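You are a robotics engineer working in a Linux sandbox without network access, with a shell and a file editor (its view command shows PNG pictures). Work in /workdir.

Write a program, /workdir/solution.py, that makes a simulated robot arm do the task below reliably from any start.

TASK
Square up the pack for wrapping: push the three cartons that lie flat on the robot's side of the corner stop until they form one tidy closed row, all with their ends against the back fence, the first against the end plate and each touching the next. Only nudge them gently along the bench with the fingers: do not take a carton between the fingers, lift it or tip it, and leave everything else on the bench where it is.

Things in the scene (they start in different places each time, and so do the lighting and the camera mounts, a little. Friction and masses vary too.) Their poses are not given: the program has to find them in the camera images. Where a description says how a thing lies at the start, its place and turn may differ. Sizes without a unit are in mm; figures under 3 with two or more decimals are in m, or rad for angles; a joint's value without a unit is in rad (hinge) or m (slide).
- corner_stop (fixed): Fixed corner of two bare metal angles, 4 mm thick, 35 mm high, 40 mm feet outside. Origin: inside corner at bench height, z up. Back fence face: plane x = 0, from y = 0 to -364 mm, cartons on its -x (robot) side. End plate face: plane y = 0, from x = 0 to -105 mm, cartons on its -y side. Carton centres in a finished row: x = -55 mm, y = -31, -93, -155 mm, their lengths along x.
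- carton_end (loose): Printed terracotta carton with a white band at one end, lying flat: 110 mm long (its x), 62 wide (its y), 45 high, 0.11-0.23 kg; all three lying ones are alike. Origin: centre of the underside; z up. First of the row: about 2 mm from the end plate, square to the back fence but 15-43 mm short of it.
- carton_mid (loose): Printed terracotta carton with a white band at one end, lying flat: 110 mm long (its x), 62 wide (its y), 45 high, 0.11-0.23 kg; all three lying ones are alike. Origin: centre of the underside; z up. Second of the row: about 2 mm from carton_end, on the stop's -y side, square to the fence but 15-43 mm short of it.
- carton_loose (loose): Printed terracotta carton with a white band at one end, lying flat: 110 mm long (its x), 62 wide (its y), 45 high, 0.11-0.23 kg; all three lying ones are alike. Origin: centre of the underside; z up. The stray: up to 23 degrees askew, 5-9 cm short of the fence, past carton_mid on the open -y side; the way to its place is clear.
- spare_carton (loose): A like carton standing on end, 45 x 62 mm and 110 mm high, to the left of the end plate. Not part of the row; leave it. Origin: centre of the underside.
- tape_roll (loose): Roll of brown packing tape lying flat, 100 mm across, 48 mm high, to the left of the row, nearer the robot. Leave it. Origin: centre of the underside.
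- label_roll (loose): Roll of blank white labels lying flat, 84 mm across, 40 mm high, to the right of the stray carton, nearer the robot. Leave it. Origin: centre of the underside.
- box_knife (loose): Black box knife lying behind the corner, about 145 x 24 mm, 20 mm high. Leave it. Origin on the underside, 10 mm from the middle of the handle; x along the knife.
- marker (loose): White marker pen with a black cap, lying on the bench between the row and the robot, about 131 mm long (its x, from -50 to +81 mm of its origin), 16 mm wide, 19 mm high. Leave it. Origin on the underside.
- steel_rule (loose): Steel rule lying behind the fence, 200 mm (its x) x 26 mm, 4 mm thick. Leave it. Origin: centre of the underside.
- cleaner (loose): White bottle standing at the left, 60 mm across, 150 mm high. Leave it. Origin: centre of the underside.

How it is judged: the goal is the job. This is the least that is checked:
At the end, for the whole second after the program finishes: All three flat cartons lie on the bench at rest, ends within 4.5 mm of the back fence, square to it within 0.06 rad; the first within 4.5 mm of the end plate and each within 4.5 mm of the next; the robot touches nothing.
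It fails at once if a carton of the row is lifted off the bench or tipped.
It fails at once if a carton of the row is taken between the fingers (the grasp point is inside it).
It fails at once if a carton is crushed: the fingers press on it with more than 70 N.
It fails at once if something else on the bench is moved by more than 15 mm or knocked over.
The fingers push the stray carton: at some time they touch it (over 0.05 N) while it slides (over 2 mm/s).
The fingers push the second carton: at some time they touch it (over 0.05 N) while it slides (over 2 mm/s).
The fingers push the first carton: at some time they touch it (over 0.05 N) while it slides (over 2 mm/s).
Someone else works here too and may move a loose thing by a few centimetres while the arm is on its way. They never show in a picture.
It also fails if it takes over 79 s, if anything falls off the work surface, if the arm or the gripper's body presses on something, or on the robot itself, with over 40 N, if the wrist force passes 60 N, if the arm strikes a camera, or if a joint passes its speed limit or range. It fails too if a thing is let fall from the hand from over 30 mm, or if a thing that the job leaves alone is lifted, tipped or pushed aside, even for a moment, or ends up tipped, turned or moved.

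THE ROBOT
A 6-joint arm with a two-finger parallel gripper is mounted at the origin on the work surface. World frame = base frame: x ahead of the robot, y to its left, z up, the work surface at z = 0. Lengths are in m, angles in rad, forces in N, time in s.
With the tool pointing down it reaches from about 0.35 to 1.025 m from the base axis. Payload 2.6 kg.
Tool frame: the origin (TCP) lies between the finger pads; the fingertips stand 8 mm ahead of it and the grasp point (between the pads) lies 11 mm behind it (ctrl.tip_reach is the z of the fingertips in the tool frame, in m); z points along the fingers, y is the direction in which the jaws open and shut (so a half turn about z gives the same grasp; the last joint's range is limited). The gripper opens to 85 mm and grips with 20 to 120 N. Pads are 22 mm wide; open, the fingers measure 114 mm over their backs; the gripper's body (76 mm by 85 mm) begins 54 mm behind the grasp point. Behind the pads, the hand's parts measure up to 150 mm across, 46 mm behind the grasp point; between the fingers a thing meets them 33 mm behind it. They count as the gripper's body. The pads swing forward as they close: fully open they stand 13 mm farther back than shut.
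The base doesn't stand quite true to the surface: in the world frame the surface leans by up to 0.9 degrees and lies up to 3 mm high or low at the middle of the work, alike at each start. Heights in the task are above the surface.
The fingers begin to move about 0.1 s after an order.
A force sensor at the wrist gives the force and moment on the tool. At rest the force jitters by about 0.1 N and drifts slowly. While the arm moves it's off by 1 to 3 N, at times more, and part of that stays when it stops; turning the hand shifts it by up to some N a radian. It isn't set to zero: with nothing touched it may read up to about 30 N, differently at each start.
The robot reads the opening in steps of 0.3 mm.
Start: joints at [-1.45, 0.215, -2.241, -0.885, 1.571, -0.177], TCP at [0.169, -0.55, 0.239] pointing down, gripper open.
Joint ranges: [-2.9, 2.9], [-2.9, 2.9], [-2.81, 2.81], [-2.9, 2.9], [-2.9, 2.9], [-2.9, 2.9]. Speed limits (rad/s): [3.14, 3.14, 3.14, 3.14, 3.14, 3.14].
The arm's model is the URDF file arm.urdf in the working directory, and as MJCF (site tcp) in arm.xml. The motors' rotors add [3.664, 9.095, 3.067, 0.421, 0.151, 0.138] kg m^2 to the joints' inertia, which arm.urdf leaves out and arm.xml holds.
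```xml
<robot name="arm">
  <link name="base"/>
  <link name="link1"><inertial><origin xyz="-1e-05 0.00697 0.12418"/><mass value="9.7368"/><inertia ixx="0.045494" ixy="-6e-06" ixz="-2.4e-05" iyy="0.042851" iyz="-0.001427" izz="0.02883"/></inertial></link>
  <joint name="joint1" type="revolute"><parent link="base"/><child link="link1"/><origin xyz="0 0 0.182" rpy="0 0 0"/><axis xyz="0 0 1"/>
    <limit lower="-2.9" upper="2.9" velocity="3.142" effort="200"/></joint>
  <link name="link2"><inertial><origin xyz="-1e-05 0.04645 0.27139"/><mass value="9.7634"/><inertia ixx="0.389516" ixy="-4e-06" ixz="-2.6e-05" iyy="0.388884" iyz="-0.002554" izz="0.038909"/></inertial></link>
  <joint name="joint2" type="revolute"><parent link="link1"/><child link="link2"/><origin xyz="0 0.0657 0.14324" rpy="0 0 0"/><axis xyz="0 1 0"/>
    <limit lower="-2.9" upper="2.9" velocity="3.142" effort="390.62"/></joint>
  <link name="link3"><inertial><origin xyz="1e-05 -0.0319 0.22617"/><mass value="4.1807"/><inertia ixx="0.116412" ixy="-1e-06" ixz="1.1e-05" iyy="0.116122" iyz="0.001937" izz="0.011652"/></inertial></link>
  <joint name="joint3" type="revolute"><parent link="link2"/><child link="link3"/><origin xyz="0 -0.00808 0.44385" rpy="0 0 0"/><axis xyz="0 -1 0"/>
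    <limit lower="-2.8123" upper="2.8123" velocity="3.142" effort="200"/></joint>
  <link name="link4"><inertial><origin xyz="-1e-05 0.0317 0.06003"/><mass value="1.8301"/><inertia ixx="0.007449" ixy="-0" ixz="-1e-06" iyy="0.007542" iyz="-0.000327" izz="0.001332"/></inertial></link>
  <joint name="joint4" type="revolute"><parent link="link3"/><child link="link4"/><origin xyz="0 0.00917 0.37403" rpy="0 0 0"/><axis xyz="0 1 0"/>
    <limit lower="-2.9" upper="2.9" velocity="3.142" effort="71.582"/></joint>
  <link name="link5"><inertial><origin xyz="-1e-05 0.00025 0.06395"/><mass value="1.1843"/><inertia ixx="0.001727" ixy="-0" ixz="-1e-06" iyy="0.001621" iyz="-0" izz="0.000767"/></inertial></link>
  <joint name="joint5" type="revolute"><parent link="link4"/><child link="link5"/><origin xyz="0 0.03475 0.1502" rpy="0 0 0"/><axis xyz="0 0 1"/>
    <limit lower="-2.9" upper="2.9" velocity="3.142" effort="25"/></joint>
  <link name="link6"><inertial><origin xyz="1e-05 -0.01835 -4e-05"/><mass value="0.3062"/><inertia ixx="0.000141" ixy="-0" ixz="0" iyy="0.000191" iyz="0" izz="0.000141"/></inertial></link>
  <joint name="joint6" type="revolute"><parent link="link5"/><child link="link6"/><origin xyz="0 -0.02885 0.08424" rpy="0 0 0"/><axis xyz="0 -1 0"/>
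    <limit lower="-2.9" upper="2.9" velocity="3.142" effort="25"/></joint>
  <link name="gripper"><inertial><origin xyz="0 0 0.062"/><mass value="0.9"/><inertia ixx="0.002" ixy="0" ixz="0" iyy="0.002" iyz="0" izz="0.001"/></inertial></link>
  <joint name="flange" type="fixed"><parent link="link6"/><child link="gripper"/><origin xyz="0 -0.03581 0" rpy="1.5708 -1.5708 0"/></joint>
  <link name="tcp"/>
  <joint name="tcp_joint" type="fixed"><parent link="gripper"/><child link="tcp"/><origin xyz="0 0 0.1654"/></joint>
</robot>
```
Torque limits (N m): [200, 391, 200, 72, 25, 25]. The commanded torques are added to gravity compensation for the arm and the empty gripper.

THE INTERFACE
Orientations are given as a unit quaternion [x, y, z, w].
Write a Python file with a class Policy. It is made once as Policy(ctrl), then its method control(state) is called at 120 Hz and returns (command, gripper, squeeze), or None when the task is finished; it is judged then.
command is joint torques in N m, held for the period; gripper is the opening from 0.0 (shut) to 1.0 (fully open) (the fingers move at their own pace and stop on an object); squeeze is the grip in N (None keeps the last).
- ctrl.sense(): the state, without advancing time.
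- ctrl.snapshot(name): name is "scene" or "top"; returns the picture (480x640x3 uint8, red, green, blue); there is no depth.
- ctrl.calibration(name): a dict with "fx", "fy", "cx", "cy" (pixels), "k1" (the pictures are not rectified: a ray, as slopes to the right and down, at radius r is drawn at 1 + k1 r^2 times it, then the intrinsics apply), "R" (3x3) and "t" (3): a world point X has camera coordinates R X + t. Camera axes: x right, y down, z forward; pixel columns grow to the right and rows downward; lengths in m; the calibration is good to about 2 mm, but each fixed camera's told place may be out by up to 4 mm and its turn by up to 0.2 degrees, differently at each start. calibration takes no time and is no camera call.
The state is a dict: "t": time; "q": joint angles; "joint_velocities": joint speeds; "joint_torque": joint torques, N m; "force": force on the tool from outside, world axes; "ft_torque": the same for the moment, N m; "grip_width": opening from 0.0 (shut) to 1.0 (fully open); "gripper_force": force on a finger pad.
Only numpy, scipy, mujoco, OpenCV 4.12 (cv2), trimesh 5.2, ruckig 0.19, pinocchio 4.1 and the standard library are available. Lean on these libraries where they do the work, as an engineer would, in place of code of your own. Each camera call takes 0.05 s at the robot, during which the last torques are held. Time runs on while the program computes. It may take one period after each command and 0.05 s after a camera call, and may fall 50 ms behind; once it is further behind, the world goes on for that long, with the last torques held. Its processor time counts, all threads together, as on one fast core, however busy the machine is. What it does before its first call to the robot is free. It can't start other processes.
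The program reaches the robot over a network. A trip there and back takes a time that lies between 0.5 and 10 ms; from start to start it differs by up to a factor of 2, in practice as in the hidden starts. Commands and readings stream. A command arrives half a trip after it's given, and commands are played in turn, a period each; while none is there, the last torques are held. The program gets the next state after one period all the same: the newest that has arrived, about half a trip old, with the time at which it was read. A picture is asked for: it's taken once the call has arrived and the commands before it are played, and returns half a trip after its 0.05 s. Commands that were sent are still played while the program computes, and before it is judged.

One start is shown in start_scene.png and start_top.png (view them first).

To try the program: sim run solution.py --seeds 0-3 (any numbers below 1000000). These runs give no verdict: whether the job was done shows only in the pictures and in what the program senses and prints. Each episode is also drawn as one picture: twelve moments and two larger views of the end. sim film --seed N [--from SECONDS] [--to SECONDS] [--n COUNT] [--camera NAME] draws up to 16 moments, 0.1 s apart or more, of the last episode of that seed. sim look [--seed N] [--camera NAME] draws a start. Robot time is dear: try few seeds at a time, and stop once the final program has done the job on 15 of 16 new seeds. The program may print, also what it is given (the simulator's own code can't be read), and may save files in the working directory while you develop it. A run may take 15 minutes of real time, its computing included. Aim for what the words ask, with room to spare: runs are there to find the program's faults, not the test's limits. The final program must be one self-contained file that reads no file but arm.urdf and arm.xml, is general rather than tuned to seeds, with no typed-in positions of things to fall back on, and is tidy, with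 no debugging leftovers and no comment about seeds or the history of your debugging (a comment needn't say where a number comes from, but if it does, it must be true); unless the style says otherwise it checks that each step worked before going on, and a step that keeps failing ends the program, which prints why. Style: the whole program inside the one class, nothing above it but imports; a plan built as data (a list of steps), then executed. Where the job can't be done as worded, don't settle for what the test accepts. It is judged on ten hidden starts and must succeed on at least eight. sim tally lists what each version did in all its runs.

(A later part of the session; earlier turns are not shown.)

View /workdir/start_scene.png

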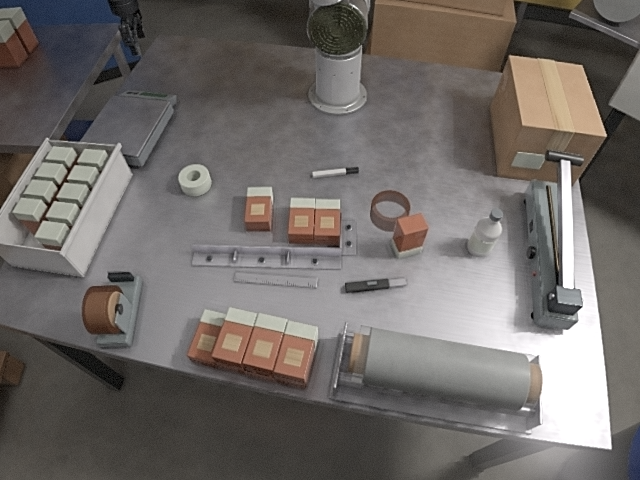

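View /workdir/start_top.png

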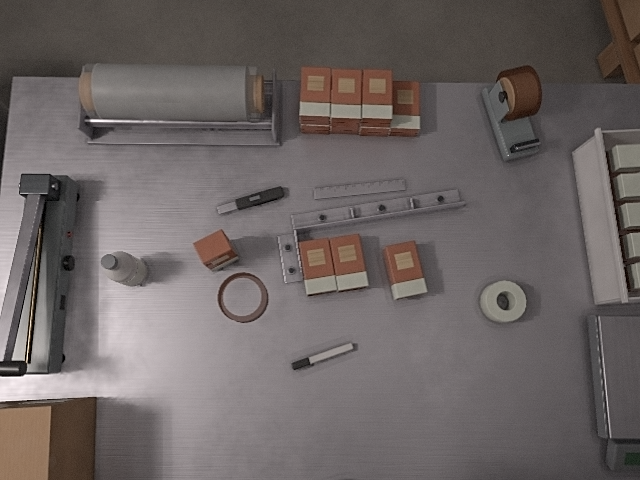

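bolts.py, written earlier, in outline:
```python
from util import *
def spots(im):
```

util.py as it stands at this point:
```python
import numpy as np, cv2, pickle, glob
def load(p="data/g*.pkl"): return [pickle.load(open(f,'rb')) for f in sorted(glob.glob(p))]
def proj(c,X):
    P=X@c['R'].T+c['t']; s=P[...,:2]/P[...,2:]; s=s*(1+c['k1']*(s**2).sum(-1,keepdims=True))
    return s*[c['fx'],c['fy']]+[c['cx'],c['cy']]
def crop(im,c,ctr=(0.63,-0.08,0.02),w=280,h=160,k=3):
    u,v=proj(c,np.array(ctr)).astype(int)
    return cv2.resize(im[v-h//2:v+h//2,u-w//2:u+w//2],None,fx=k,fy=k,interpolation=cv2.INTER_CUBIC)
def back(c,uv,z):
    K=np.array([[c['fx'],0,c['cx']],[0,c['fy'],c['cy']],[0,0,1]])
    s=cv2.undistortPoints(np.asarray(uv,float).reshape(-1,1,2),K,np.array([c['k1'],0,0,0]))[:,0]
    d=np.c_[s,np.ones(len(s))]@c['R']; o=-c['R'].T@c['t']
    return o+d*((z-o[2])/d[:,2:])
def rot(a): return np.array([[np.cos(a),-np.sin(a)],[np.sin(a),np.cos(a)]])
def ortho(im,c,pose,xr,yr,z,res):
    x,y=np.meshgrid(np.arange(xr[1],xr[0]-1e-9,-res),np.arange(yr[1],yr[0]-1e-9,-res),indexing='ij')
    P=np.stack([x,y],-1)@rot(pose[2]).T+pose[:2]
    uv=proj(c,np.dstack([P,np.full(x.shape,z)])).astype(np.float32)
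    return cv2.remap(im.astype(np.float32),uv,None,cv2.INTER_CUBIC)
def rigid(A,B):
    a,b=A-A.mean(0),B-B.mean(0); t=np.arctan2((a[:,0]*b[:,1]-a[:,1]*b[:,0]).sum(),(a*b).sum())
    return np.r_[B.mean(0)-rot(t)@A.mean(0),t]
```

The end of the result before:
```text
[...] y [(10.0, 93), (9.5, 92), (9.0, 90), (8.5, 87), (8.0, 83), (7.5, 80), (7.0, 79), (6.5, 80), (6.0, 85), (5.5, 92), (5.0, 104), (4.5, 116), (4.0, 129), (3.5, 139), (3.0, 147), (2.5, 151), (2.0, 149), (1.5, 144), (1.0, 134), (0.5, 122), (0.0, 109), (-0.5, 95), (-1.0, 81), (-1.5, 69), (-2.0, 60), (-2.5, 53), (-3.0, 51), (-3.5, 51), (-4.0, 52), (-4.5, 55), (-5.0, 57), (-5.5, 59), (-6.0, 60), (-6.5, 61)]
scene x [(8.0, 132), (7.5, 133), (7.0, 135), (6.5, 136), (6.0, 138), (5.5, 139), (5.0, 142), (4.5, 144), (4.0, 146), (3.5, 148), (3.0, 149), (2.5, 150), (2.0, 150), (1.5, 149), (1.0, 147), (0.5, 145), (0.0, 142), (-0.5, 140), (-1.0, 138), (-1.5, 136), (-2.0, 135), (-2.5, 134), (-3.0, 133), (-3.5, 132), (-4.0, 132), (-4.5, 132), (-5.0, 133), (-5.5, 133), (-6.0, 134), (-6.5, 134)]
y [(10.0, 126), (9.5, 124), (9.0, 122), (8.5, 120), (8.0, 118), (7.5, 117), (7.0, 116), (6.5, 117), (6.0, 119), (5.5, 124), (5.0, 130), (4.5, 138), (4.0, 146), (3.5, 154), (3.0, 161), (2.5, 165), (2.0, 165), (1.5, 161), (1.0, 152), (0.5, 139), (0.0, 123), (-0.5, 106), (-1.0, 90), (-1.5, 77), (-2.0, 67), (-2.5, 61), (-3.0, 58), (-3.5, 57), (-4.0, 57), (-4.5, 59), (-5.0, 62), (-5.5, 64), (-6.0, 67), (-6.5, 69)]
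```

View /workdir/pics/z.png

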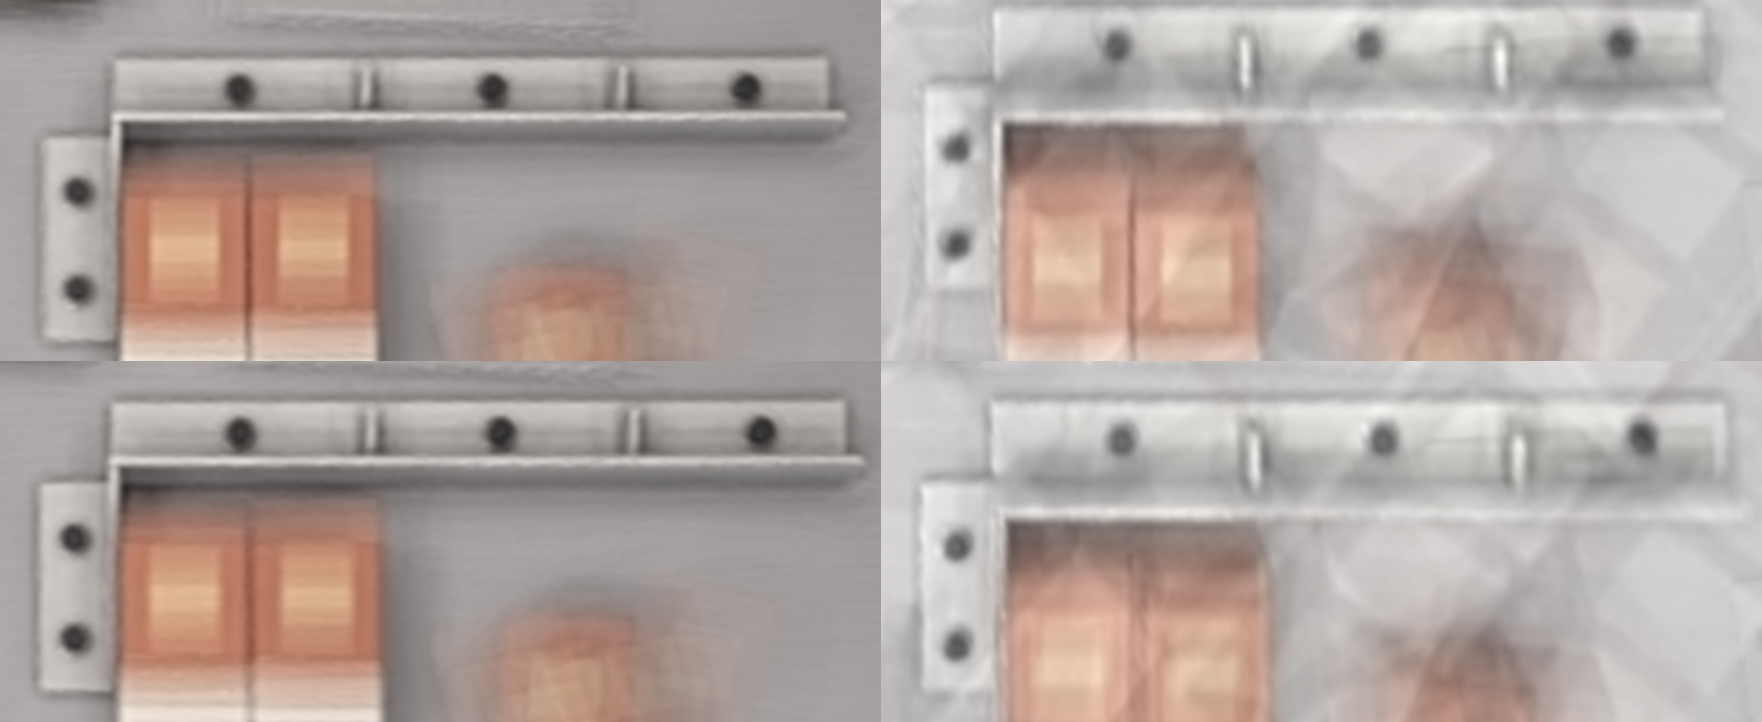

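```bash
cd /workdir; cat > cart.py <<'E'
from bolts import *
D=load(); O={'top':[],'scene':[]}; F=[]
for d in D:
    im=np.mean(d['top'],0); p=stop(im,d['top_cal'])[0]
    row=[]
    for n in O:
        im=np.mean(d[n],0); c=d[n+'_cal']
        o=cv2.GaussianBlur(ortho(im,c,p,(-.36,.02),(-.52,.16),.045,.002),(0,0),.8)
        R,G,Bl=o.transpose(2,0,1); S=o.sum(2)+1
        row+=[o,np.dstack([(R-G)/S*1000,(G-Bl)/S*2000,0*S])]
        for y in (-.033,-.097):
            o=ortho(im,c,p,(-.12,-.02),(y-.027,y+.027),.045,.0005)[...,1]
            s=cv2.blur(o,(68,68))-cv2.blur(o,(84,84)); s=s[42:-42,42:-42]; i,j=np.unravel_index(s.argmax(),s.shape)
            q=np.r_[p[:2]+rot(p[2])@[-.02-(i+41.5)*.0005,y+.027-(j+41.5)*.0005],p[2]]
            if n=='top': print((q[:2]-p[:2])@rot(p[2])*1e3,end=' ')
            O[n].append(ortho(im,c,q,(-.09,.07),(-.05,.05),.045,.00025))
    print()
    F.append(np.hstack(row))
cv2.imwrite('pics/f.png',np.clip(np.vstack(F),0,255)[...,::-1].astype(np.uint8))
M=[np.mean(O[n][k::2],0) for n in O for k in (0,1)]
cv2.imwrite('pics/z.png',np.clip(np.hstack(M)*1.3,0,255)[...,::-1].astype(np.uint8))
from scipy.signal import find_peaks
for m in M:
  for nm,ch in (('G',m[...,1]),('R-G',m[...,0]-m[...,1])):
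    g=np.gradient(ch[:,160:240].mean(1)); print(nm,'x',[(70-i/4,round(float(g[i]),1)) for i in find_peaks(abs(g),.9)[0].tolist()])
    g=np.gradient(ch[240:320].mean(0)); print(nm,'y',[(50-i/4,round(float(g[i]),1)) for i in find_peaks(abs(g),.9)[0].tolist()])
E
python cart.py
```

View /workdir/pics/z.png

View /workdir/pics/f.png

```text
[-69.75 -31.75] [-55.25 -95.75] 
[-63.75 -33.25] [-55.75 -96.75] 
[-56.25 -32.75] [-77.25 -96.75] 
[-65.75 -32.75] [-67.75 -96.25] 
[-76.25 -32.75] [-53.75 -96.75] 
[-53.25 -32.25] [-62.25 -96.25] 
[-57.25 -31.75] [-65.25 -95.25] 
[-75.75 -31.25] [-57.75 -95.25] 
[-60.25 -31.25] [-79.75 -95.25] 
[-70.75 -32.75] [-63.75 -96.25] 
[-62.75 -30.75] [-72.25 -94.75] 
[-78.75 -31.75] [-78.75 -95.25] 
G x [(69.0, -1.9), (61.0, -1.1), (54.0, -1.0), (40.0, -1.0), (36.5, 3.0), (16.25, 4.7), (-16.0, -4.7), (-42.5, 7.2), (-68.75, 1.5), (-72.0, -7.5), (-77.25, 1.2), (-83.0, 1.2)]
G y [(38.75, -1.0), (33.25, -3.7), (29.75, 2.3), (17.25, 3.6), (-17.0, -3.3), (-30.0, -4.2), (-33.5, 3.9), (-46.5, 2.6)]
R-G x [(38.0, 1.1), (36.5, 1.1), (-41.75, -1.1)]
R-G y [(32.0, 1.1), (30.5, 1.1)]
G x [(59.5, -1.0), (52.0, -1.8), (43.0, -1.0), (36.5, 3.6), (16.5, 4.9), (-13.25, 0.9), (-16.25, -5.0), (-39.0, -1.1), (-42.75, 7.2), (-68.75, 1.7), (-72.0, -8.2), (-77.25, 1.2), (-83.0, 1.2)]
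G y [(46.75, -2.1), (33.75, -4.0), (30.5, 3.7), (17.25, 3.7), (-17.25, -3.2), (-30.0, -1.1)]
R-G x [(38.5, 1.1), (36.75, 1.1), (-41.0, -1.0), (-42.0, -1.0)]
R-G y [(-31.25, -1.1)]
G x [(60.75, -1.4), (38.25, 2.5), (16.5, 2.8), (-16.25, -2.1), (-41.75, 4.3), (-72.25, -2.8)]
G y [(40.75, -1.5), (37.25, 2.8), (34.0, -5.8), (30.0, 2.5), (16.75, 3.6), (-16.75, -3.4), (-30.25, -5.6), (-33.75, 5.7), (-47.0, 2.8)]
R-G x []
R-G y [(32.0, 1.0), (30.0, 0.9)]
G x [(60.75, -2.3), (38.5, 2.8), (16.75, 2.5), (-16.5, -2.2), (-41.75, 4.5), (-73.0, -2.7)]
G y [(47.0, -2.4), (34.0, -5.1), (30.25, 5.7), (17.0, 3.8), (-17.0, -3.4)]
R-G x []
R-G y [(-31.0, -0.9)]
```

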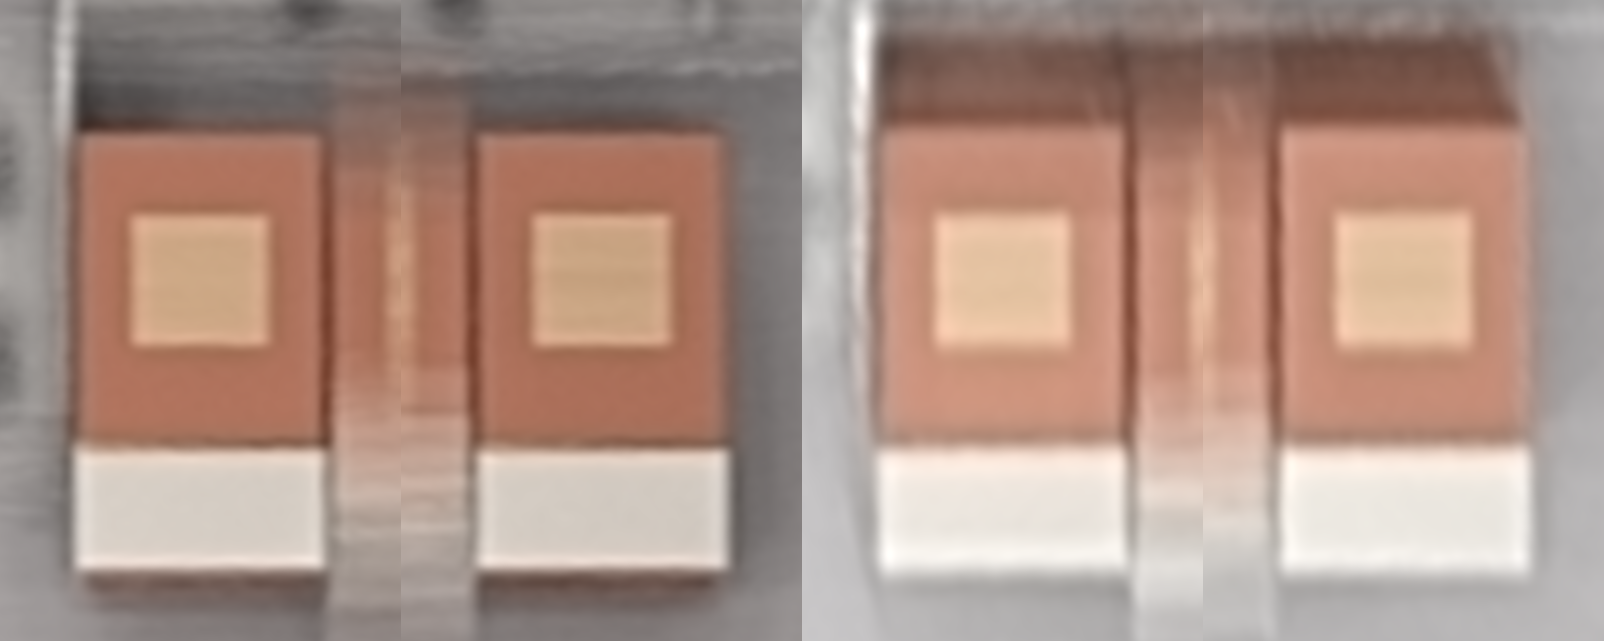

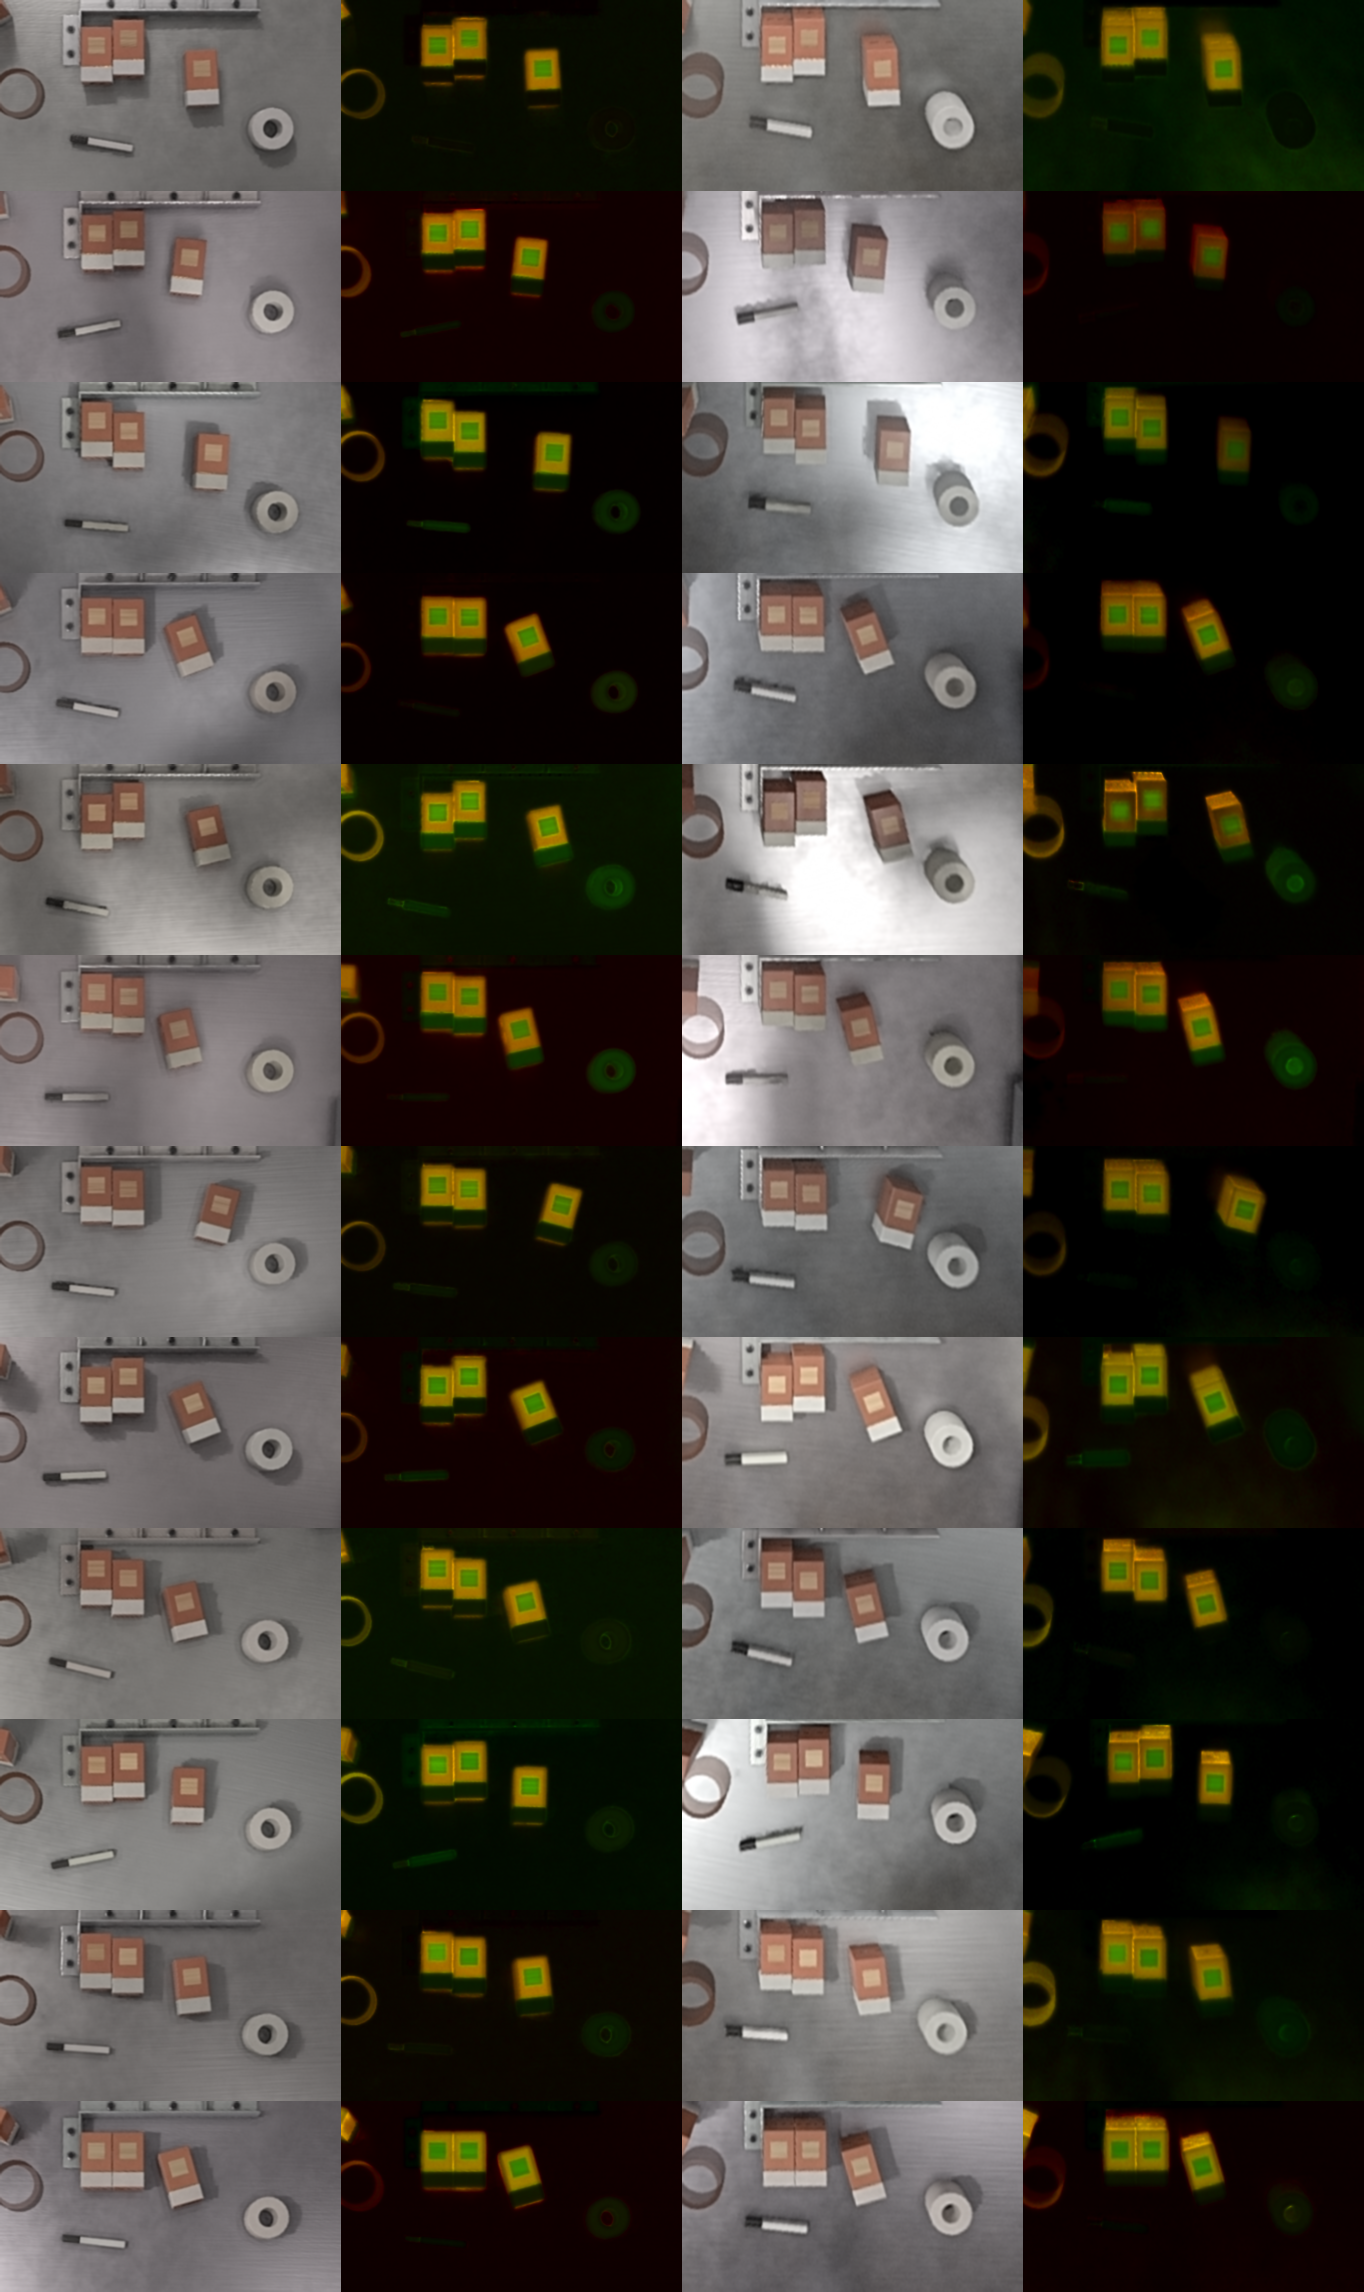

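```bash
cd /workdir; cat > ident.py <<'E'
import numpy as np, pickle, mujoco
class Policy:
    def __init__(s, ctrl):
        s.m=mujoco.MjModel.from_xml_path("arm.xml"); s.d=mujoco.MjData(s.m); s.L=[]; s.k=0; s.r=np.random.default_rng(0)
    def control(s, st):
        q,v=st['q'],st['joint_velocities']
        if s.k==0:
            s.q0=q.copy(); s.d.qpos[:]=q; mujoco.mj_forward(s.m,s.d); s.M=np.zeros((6,6))
            for i in range(6): mujoco.mj_mulM(s.m,s.d,s.M[i],np.eye(6)[i])
            print(s.M.round(2), s.d.qfrc_bias, s.d.site_xpos, s.d.site_xmat.reshape(3,3).round(3), mujoco.__version__)
        t=s.k/120; s.k+=1
        A=np.array([.12,-.08,.08,.1,.12,.2]); w=np.pi/2
        r=s.q0+A*(1-np.cos(w*t)); rv=A*w*np.sin(w*t); ra=A*w*w*np.cos(w*t)
        W=12
        u=s.M@(ra+W*W*(r-q)+1.6*W*(rv-v))
        if s.k%2: s.n=s.r.choice([-1,1],6)*np.array([5,8,4,.8,.3,.3])
        n=s.n*(t>4)
        u=u+n
        s.L.append(np.r_[st['t'],q,v,st['joint_torque'],u,r,n,st['force']])
        if t>12:
            np.save('data/id.npy',s.L); return None
        return u,1.,None
E
sim run ident.py --seeds 0; python -c "import matplotlib; print(matplotlib.__version__)"
```

```text
seed 0: ran (13.32 s)
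  peaks (forces smoothed over 0.04 s; joint_speed as a share of its limit): {'wrist_N': 1.9, 'joint_speed': 0.13}
  printed:
    [[ 5.260e+00 -3.700e-01 -1.600e-01  1.000e-02  7.000e-02 -0.000e+00]
     [-3.700e-01  1.192e+01 -7.600e-01  3.500e-01  0.000e+00  0.000e+00]
     [-1.600e-01 -7.600e-01  4.530e+00 -3.400e-01 -0.000e+00  0.000e+00]
     [ 1.000e-02  3.500e-01 -3.400e-01  5.700e-01  0.000e+00 -0.000e+00]
     [ 7.000e-02  0.000e+00 -0.000e+00  0.000e+00  1.700e-01  0.000e+00]
     [-0.000e+00  0.000e+00  0.000e+00 -0.000e+00  0.000e+00  1.400e-01]] [ 0.00000000e+00 -3.54893421e+01  2.17790082e+01 -6.32016754e+00
     -9.67871942e-05 -1.53684600e-07] [[ 0.16821987 -0.54549068  0.23257553]] [[ 0.293 -0.956 -0.002]
     [-0.956 -0.293  0.015]
     [-0.015 -0.003 -1.   ]] 3.10.0
seed 0 drawn, picture: /workdir/pics/film_13_0.png
1 run
Traceback (most recent call last):
  File "<string>", line 1, in <module>
    import matplotlib; print(matplotlib.__version__)
    ^^^^^^^^^^^^^^^^^
ModuleNotFoundError: No module named 'matplotlib'
```

```bash
cd /workdir; cat >> util.py <<'E'
def plot(t,rows,f='pics/p.png',W=1700,H=170):
    out=[]
    for name,Y in rows:
        Y=np.array(Y).reshape(len(t),-1); im=np.full((H,W,3),255,np.uint8); lo,hi=Y.min(),Y.max()+1e-9
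        X=(t-t[0])/(t[-1]-t[0])*(W-1)
        for s in range(int(t[0])+1,int(t[-1])+1):
            x=int((s-t[0])/(t[-1]-t[0])*W); cv2.line(im,(x,0),(x,H),(225,)*3); cv2.putText(im,str(s),(x,H-3),0,.35,(0,0,0))
        y0=int((hi)/(hi-lo)*(H-10)+5); cv2.line(im,(0,y0),(W,y0),(200,)*3)
        for y,c in zip(Y.T,[(0,0,255),(0,150,0),(255,0,0),(0,150,200),(200,0,200),(0,0,0)]):
            cv2.polylines(im,[np.c_[X,(hi-y)/(hi-lo)*(H-10)+5].astype(np.int32)],False,c,1,cv2.LINE_AA)
        cv2.putText(im,f"{name} [{lo:.4g},{hi:.4g}]",(5,15),0,.5,(0,0,0)); im[-1]=0; out.append(im)
    cv2.imwrite(f,np.vstack(out))
E
cat > an.py <<'E'
from util import *
from scipy import signal
import mujoco
np.set_printoptions(precision=2,suppress=True,linewidth=180)
L=np.load('data/id.npy'); t=L[:,0]; q,v,tau,u,r,n=[L[:,1+6*i:7+6*i] for i in range(6)]
print(t[:8]*120)
plot(t,[(f'e{i}',np.c_[(r-q)[:,i]*1e3,v[:,i]*30]) for i in range(6)]+[('F',L[:,-3:]-L[0,-3:])])
M=[5.26,11.9,4.53,.57,.17,.14]
k=t>4
for i in range(6):
    f,a=signal.csd(n[k,i],v[k,i],120,nperseg=80); _,b=signal.csd(n[k,i],u[k,i],120,nperseg=80)
    H=a/b*2j*np.pi*f*M[i]
    if i==0: print(f[1:20])
    print(i,abs(H[1:20])); print(' ',np.angle(H[1:20],True).round())
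m=mujoco.MjModel.from_xml_path('arm.xml'); m.opt.gravity[:]=0; d=mujoco.MjData(m)
a=np.gradient(v,axis=0)*120; T=[]
for j in range(len(t)):
    d.qpos[:]=q[j]; d.qvel[:]=v[j]; d.qacc[:]=a[j]; mujoco.mj_inverse(m,d); T.append(d.qfrc_inverse.copy())
from scipy.ndimage import gaussian_filter1d as G
res=G(np.roll(u,2,0)-T,8,axis=0)
for i in range(6): print(np.linalg.lstsq(G(np.c_[np.sign(v[:,i]),v[:,i],t*0+1],8,axis=0)[30:-30],res[30:-30,i])[0])
E
python an.py
```

View /workdir/pics/p.png

View /workdir/pics/film_13_0.png

```text
[0. 1. 2. 3. 4. 5. 6. 7.]
[ 1.5  3.   4.5  6.   7.5  9.  10.5 12.  13.5 15.  16.5 18.  19.5 21.  22.5 24.  25.5 27.  28.5]
0 [1.   0.9  0.83 0.74 0.75 1.13 1.45 1.48 1.61 1.47 1.45 1.56 1.55 1.49 1.49 1.56 1.55 1.46 1.52]
  [   7.   18.   -1.  -12.   -2.   -2.  -11.  -34.  -47.  -51.  -64.  -73.  -81.  -90.  -95. -102. -110. -119. -127.]
1 [0.44 0.68 0.68 0.72 0.9  1.05 1.18 1.24 1.23 1.07 1.14 1.24 1.15 1.23 1.28 1.29 1.31 1.13 1.16]
  [  50.    5.    0.   -8.  -13.  -19.  -30.  -39.  -49.  -60.  -67.  -72.  -79.  -88.  -98. -107. -108. -119. -125.]
2 [0.56 0.87 0.76 0.77 0.89 0.97 1.13 1.14 1.33 1.38 1.44 1.44 1.26 1.19 1.31 1.43 1.34 1.3  1.06]
  [  23.   14.   -0.   -2.   -2.   -3.   -1.  -27.  -39.  -54.  -64.  -73.  -78.  -84.  -93. -103. -112. -120. -128.]
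3 [0.42 1.05 0.42 0.59 0.82 0.81 0.62 0.76 0.67 0.59 0.72 0.71 0.73 0.78 0.46 0.73 0.9  0.95 0.91]
  [   8.   58.   25.    3.  -15.  -11.   -9.  -41.  -43.  -50.  -62.  -66.  -74.  -79.  -84.  -95. -108. -114. -116.]
4 [0.68 0.56 0.58 0.82 0.81 0.57 0.63 0.68 0.57 0.71 0.86 0.88 0.75 0.78 0.83 0.93 0.96 0.93 0.8 ]
  [  90.   32.   16.  -10.   -8.  -31.  -42.  -45.  -57.  -60.  -68.  -73.  -83.  -96.  -94. -102. -111. -114. -118.]
5 [0.47 0.71 0.95 0.8  0.72 0.77 0.8  0.78 0.78 0.87 0.9  0.85 0.77 0.84 0.84 0.81 0.75 0.78 0.94]
  [  23.    7.   -4.  -12.  -23.  -28.  -38.  -43.  -54.  -64.  -71.  -79.  -90.  -92.  -98. -108. -113. -122. -127.]
[ 8.76  1.98 -0.07]
[22.38 11.76  0.32]
[ 11.15 -12.1    0.12]
[  5.5  -11.45   0.22]
[1.01 2.08 0.02]
[ 1.21 -0.12  0.03]
```

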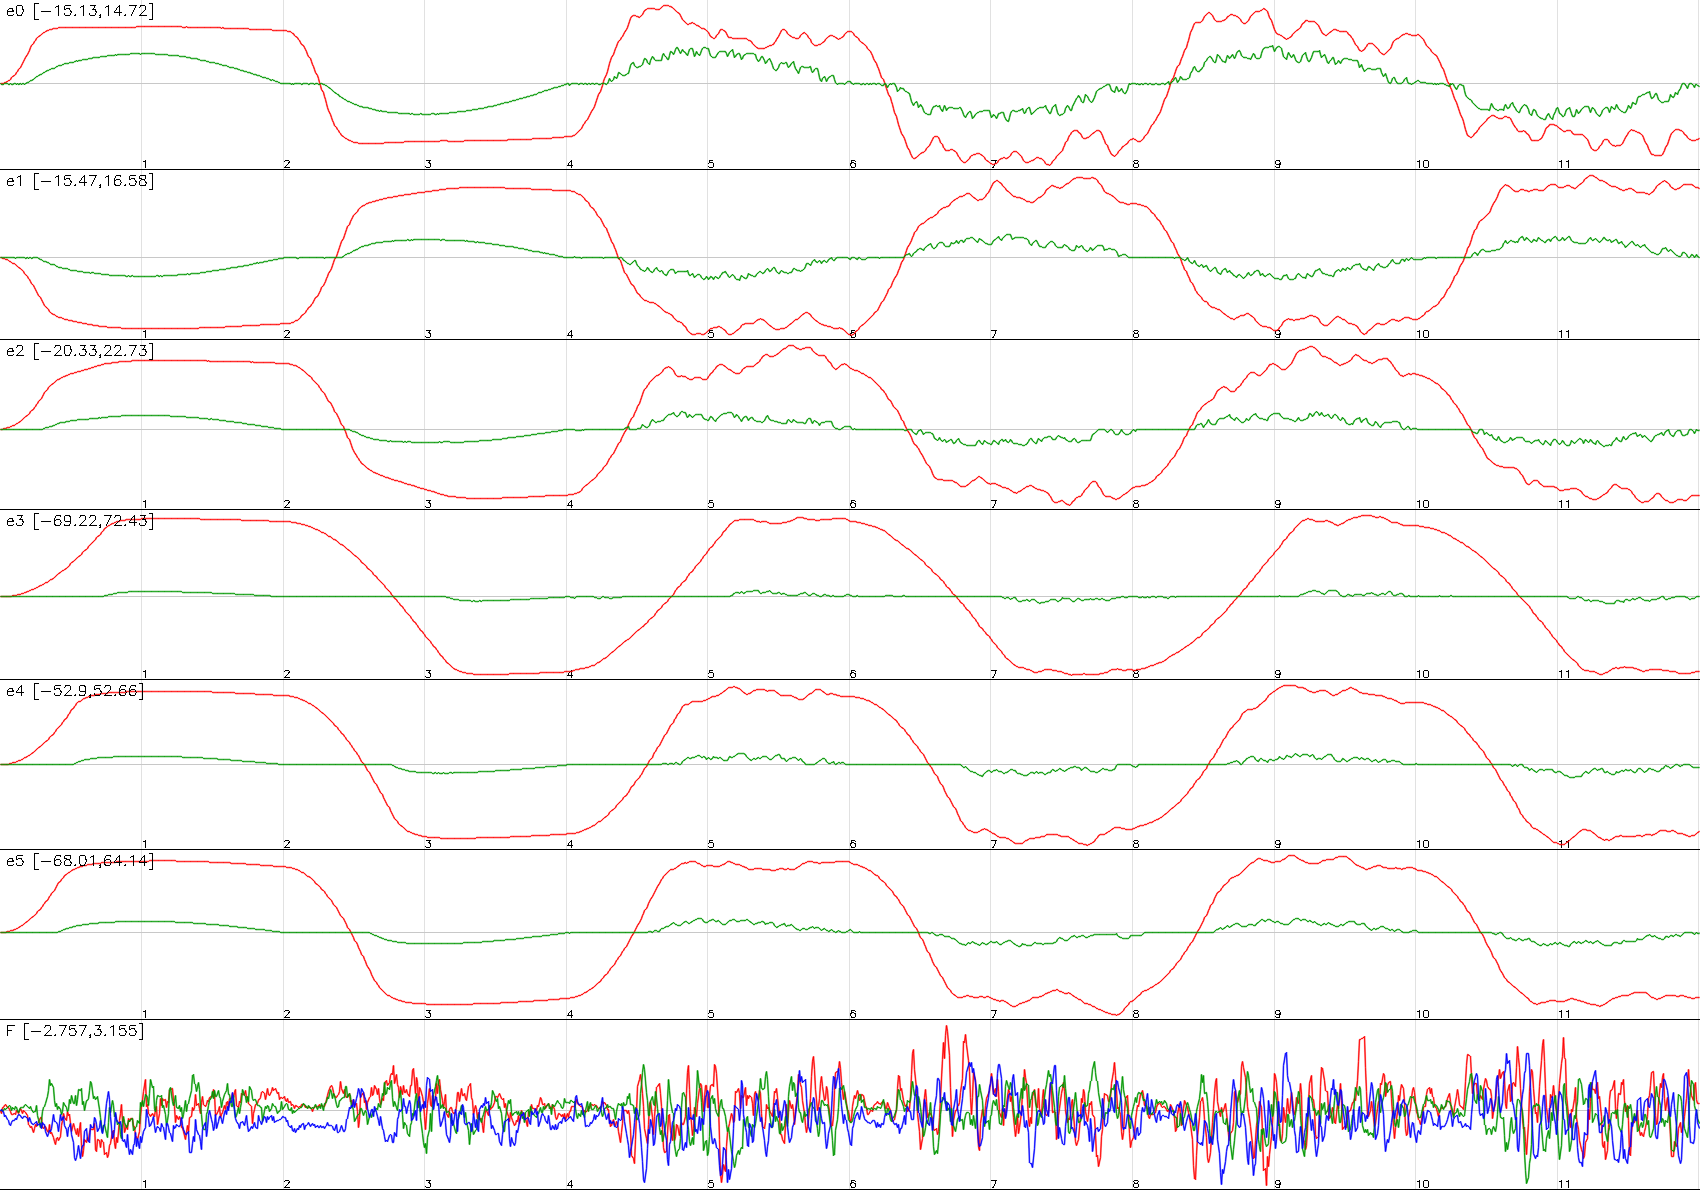

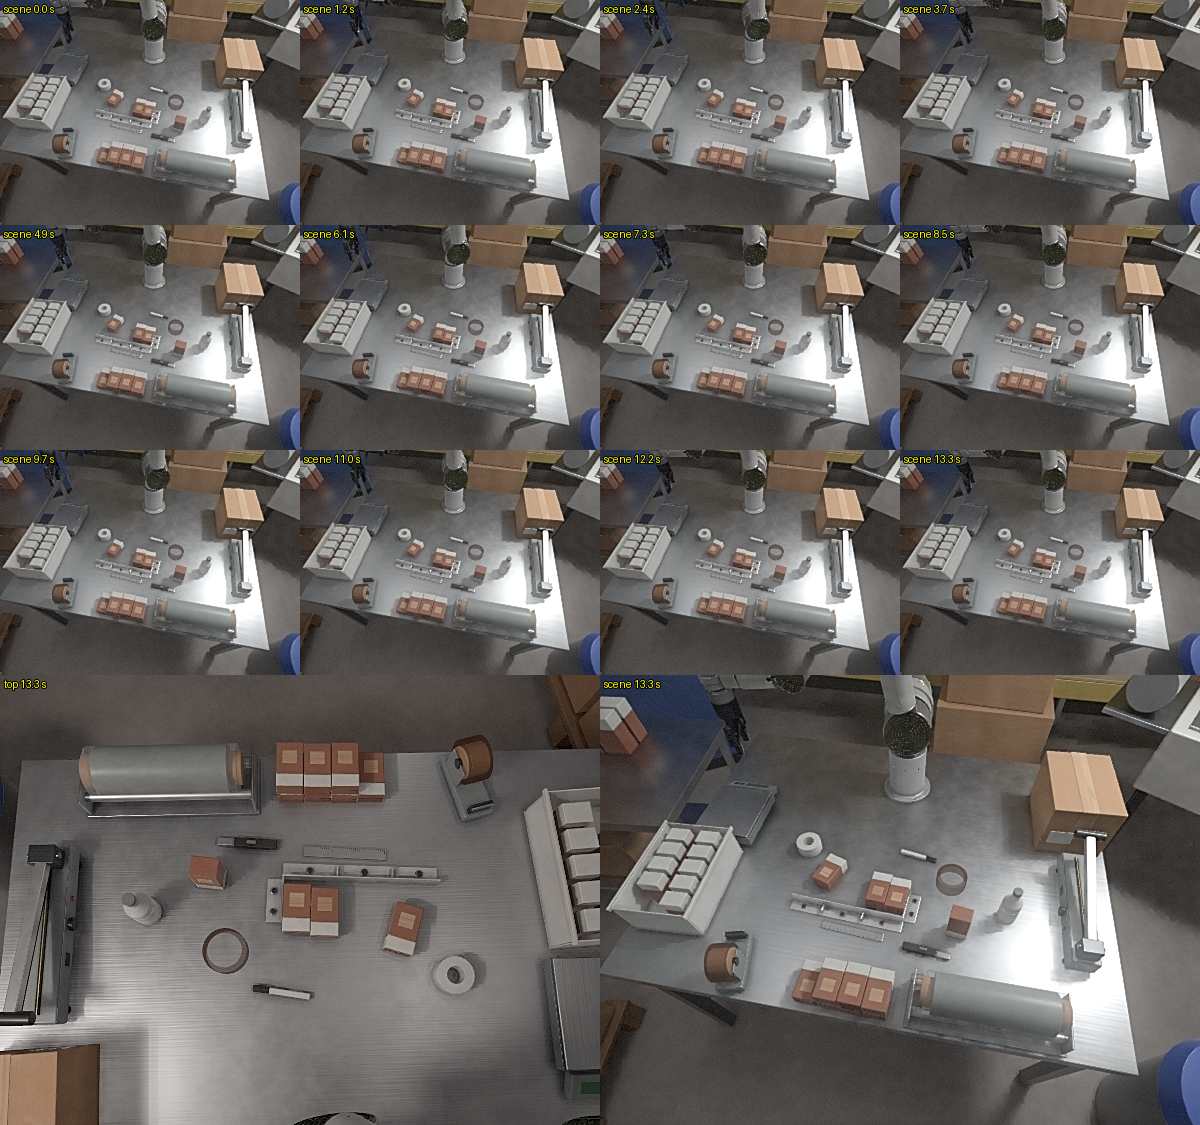

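```bash
cd /workdir; cat >> an.py <<'E'
print('dq/v')
dq=np.gradient(q,axis=0)*120
for i in range(6):
    f,a=signal.csd(v[k,i],dq[k,i],120,nperseg=80); _,b=signal.welch(v[k,i],120,nperseg=80)
    print(i,abs(a/b)[1:16]); print(' ',np.angle(a/b,True)[1:16].round())
m.opt.gravity[2]=-9.81; g=[]
for j in range(len(t)):
    d.qpos[:]=q[j]; d.qvel[:]=0; mujoco.mj_forward(m,d); g.append(d.qfrc_bias.copy())
g=np.array(g); k=t<4.5
print(np.c_[t,g[:,1:4],res[:,:],v[:,:4]][:480:15])
plot(t[k],[(f'res, tau-g {i}',np.c_[res[k,i],(tau-g)[k,i]]) for i in range(6)]+[('int v - q',(np.cumsum(v,0)/120-v/240-q+q[0])[k]*1e3)])
E
python an.py | tail -47
```

View /workdir/pics/p.png

```text
[1.01 2.08 0.02]
[ 1.21 -0.12  0.03]
dq/v
0 [1.02 1.11 1.37 1.8  1.63 1.17 0.93 0.62 0.46 0.36 0.27 0.21 0.18 0.15 0.11]
  [  -1.   -3.   -8.  -20.  -48.  -97. -111. -113. -118. -118. -125. -111. -100. -108. -116.]
1 [1.03 1.2  1.49 1.38 1.09 0.9  0.67 0.62 0.44 0.32 0.22 0.24 0.25 0.19 0.13]
  [ -0.  -2. -10. -22. -38. -60. -76. -81. -97. -91. -86. -97. -99. -90. -99.]
2 [1.02 1.09 1.33 1.45 1.46 1.26 0.9  0.77 0.6  0.42 0.28 0.19 0.23 0.11 0.16]
  [  -0.   -1.  -11.  -22.  -41.  -58.  -92.  -97. -103.  -97.  -95.  -90.  -98. -109.  -83.]
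3 [1.   1.   1.   0.97 0.91 0.78 0.71 0.79 0.68 0.77 0.87 1.05 0.75 0.74 0.55]
  [ -0.  -1.  -1.   1.   6.   7.  -7.  -6.   3.  -1. -15. -20. -21. -44. -42.]
4 [1.   1.   0.99 0.93 0.92 0.94 0.82 0.97 0.87 0.9  0.79 0.78 0.82 0.83 0.85]
  [ -0.   0.   2.   2.   2.  13.   5.   7.   8. -12. -11. -13. -12. -11. -25.]
5 [1.   1.   1.   0.99 0.97 0.96 0.93 0.91 0.89 0.87 0.84 0.82 0.78 0.75 0.71]
  [ 0. -0.  0.  0.  0.  0.  0.  0.  0.  0.  0. -1. -0. -0. -2.]
[[  0.   -35.49  21.78  -6.32   2.79   0.89  -0.84  -0.95  -0.11  -0.01   0.    -0.    -0.    -0.  ]
 [  0.12 -35.49  21.77  -6.32   5.96  -9.83   3.54  -0.13   0.25   0.27  -0.     0.     0.    -0.  ]
 [  0.25 -35.5   21.77  -6.32   8.37 -19.76   7.88   0.21   0.58   0.64   0.04   0.    -0.     0.  ]
 [  0.38 -35.42  21.85  -6.32   8.75 -22.64   9.52   0.97   0.94   1.01   0.1   -0.05   0.04  -0.  ]
 [  0.5  -35.22  22.17  -6.34   8.91 -23.04   9.64   2.13   1.21   1.12   0.13  -0.08   0.08   0.  ]
 [  0.62 -34.97  22.62  -6.37   9.   -23.42   9.76   3.38   1.26   1.16   0.16  -0.1    0.09  -0.  ]
 [  0.75 -34.65  23.12  -6.4    9.07 -23.54   9.83   4.04   1.28   1.18   0.17  -0.11   0.11   0.04]
 [  0.88 -34.28  23.66  -6.41   9.1  -23.71   9.92   4.09   1.29   1.19   0.19  -0.12   0.12   0.13]
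 [  1.   -33.88  24.21  -6.42   9.13 -23.79   9.96   4.12   1.29   1.19   0.19  -0.12   0.12   0.15]
 [  1.12 -33.45  24.75  -6.43   9.14 -23.67   9.95   4.12   1.29   1.19   0.18  -0.12   0.12   0.15]
 [  1.25 -33.01  25.25  -6.44   9.08 -23.6    9.93   4.11   1.29   1.18   0.17  -0.12   0.12   0.15]
 [  1.38 -32.6   25.69  -6.44   9.01 -23.38   9.9    4.09   1.28   1.17   0.16  -0.1    0.1    0.13]
 [  1.5  -32.21  26.07  -6.44   8.9  -23.17   9.85   4.07   1.27   1.16   0.13  -0.09   0.09   0.11]
 [  1.62 -31.88  26.37  -6.45   8.8  -22.84   9.76   4.05   1.26   1.14   0.1   -0.07   0.07   0.09]
 [  1.75 -31.63  26.6   -6.45   8.65 -22.42   9.68   4.02   1.24   1.12   0.07  -0.05   0.05   0.06]
 [  1.88 -31.47  26.73  -6.45   8.45 -22.01   9.57   3.98   1.22   1.09   0.04  -0.03   0.03   0.03]
 [  2.   -31.42  26.78  -6.45   6.89 -19.53   8.61   3.97   1.15   1.02   0.    -0.     0.     0.  ]
 [  2.12 -31.42  26.78  -6.45   1.75 -11.59   5.74   3.93   0.92   0.8    0.     0.    -0.     0.  ]
 [  2.25 -31.42  26.78  -6.45  -5.25   1.57   0.95   3.88   0.56   0.44  -0.     0.    -0.    -0.  ]
 [  2.38 -31.42  26.78  -6.45  -8.44  16.06  -5.33   3.73   0.17  -0.05  -0.06   0.    -0.    -0.  ]
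 [  2.5  -31.5   26.75  -6.45  -8.85  22.17  -9.29   3.    -0.26  -0.63  -0.12   0.05  -0.02   0.  ]
 [  2.62 -31.85  26.52  -6.44  -9.    23.08  -9.8    1.73  -0.76  -1.05  -0.16   0.09  -0.08   0.  ]
 [  2.75 -32.28  26.14  -6.43  -9.06  23.41  -9.9    0.28  -1.16  -1.15  -0.18   0.11  -0.1    0.  ]
 [  2.88 -32.73  25.7   -6.41  -9.12  23.63  -9.93  -1.23  -1.26  -1.18  -0.18   0.12  -0.11  -0.  ]
 [  3.   -33.18  25.21  -6.39  -9.14  23.64  -9.93  -2.74  -1.29  -1.19  -0.19   0.12  -0.12  -0.  ]
 [  3.12 -33.6   24.7   -6.35  -9.12  23.64  -9.94  -3.86  -1.3   -1.19  -0.19   0.12  -0.11  -0.  ]
 [  3.25 -34.    24.18  -6.32  -9.11  23.57  -9.88  -4.07  -1.29  -1.18  -0.17   0.11  -0.11  -0.1 ]
 [  3.38 -34.35  23.69  -6.31  -9.01  23.47  -9.85  -4.08  -1.28  -1.17  -0.16   0.11  -0.1   -0.12]
 [  3.5  -34.65  23.24  -6.29  -8.91  23.25  -9.78  -4.07  -1.27  -1.16  -0.13   0.09  -0.09  -0.11]
 [  3.62 -34.89  22.86  -6.28  -8.81  22.91  -9.69  -4.05  -1.26  -1.14  -0.11   0.07  -0.07  -0.09]
 [  3.75 -35.07  22.57  -6.27  -8.67  22.61  -9.59  -4.02  -1.24  -1.12  -0.07   0.05  -0.05  -0.06]
 [  3.88 -35.17  22.39  -6.27  -8.43  22.07  -9.39  -3.98  -1.21  -1.09  -0.04   0.03  -0.03  -0.03]]
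```

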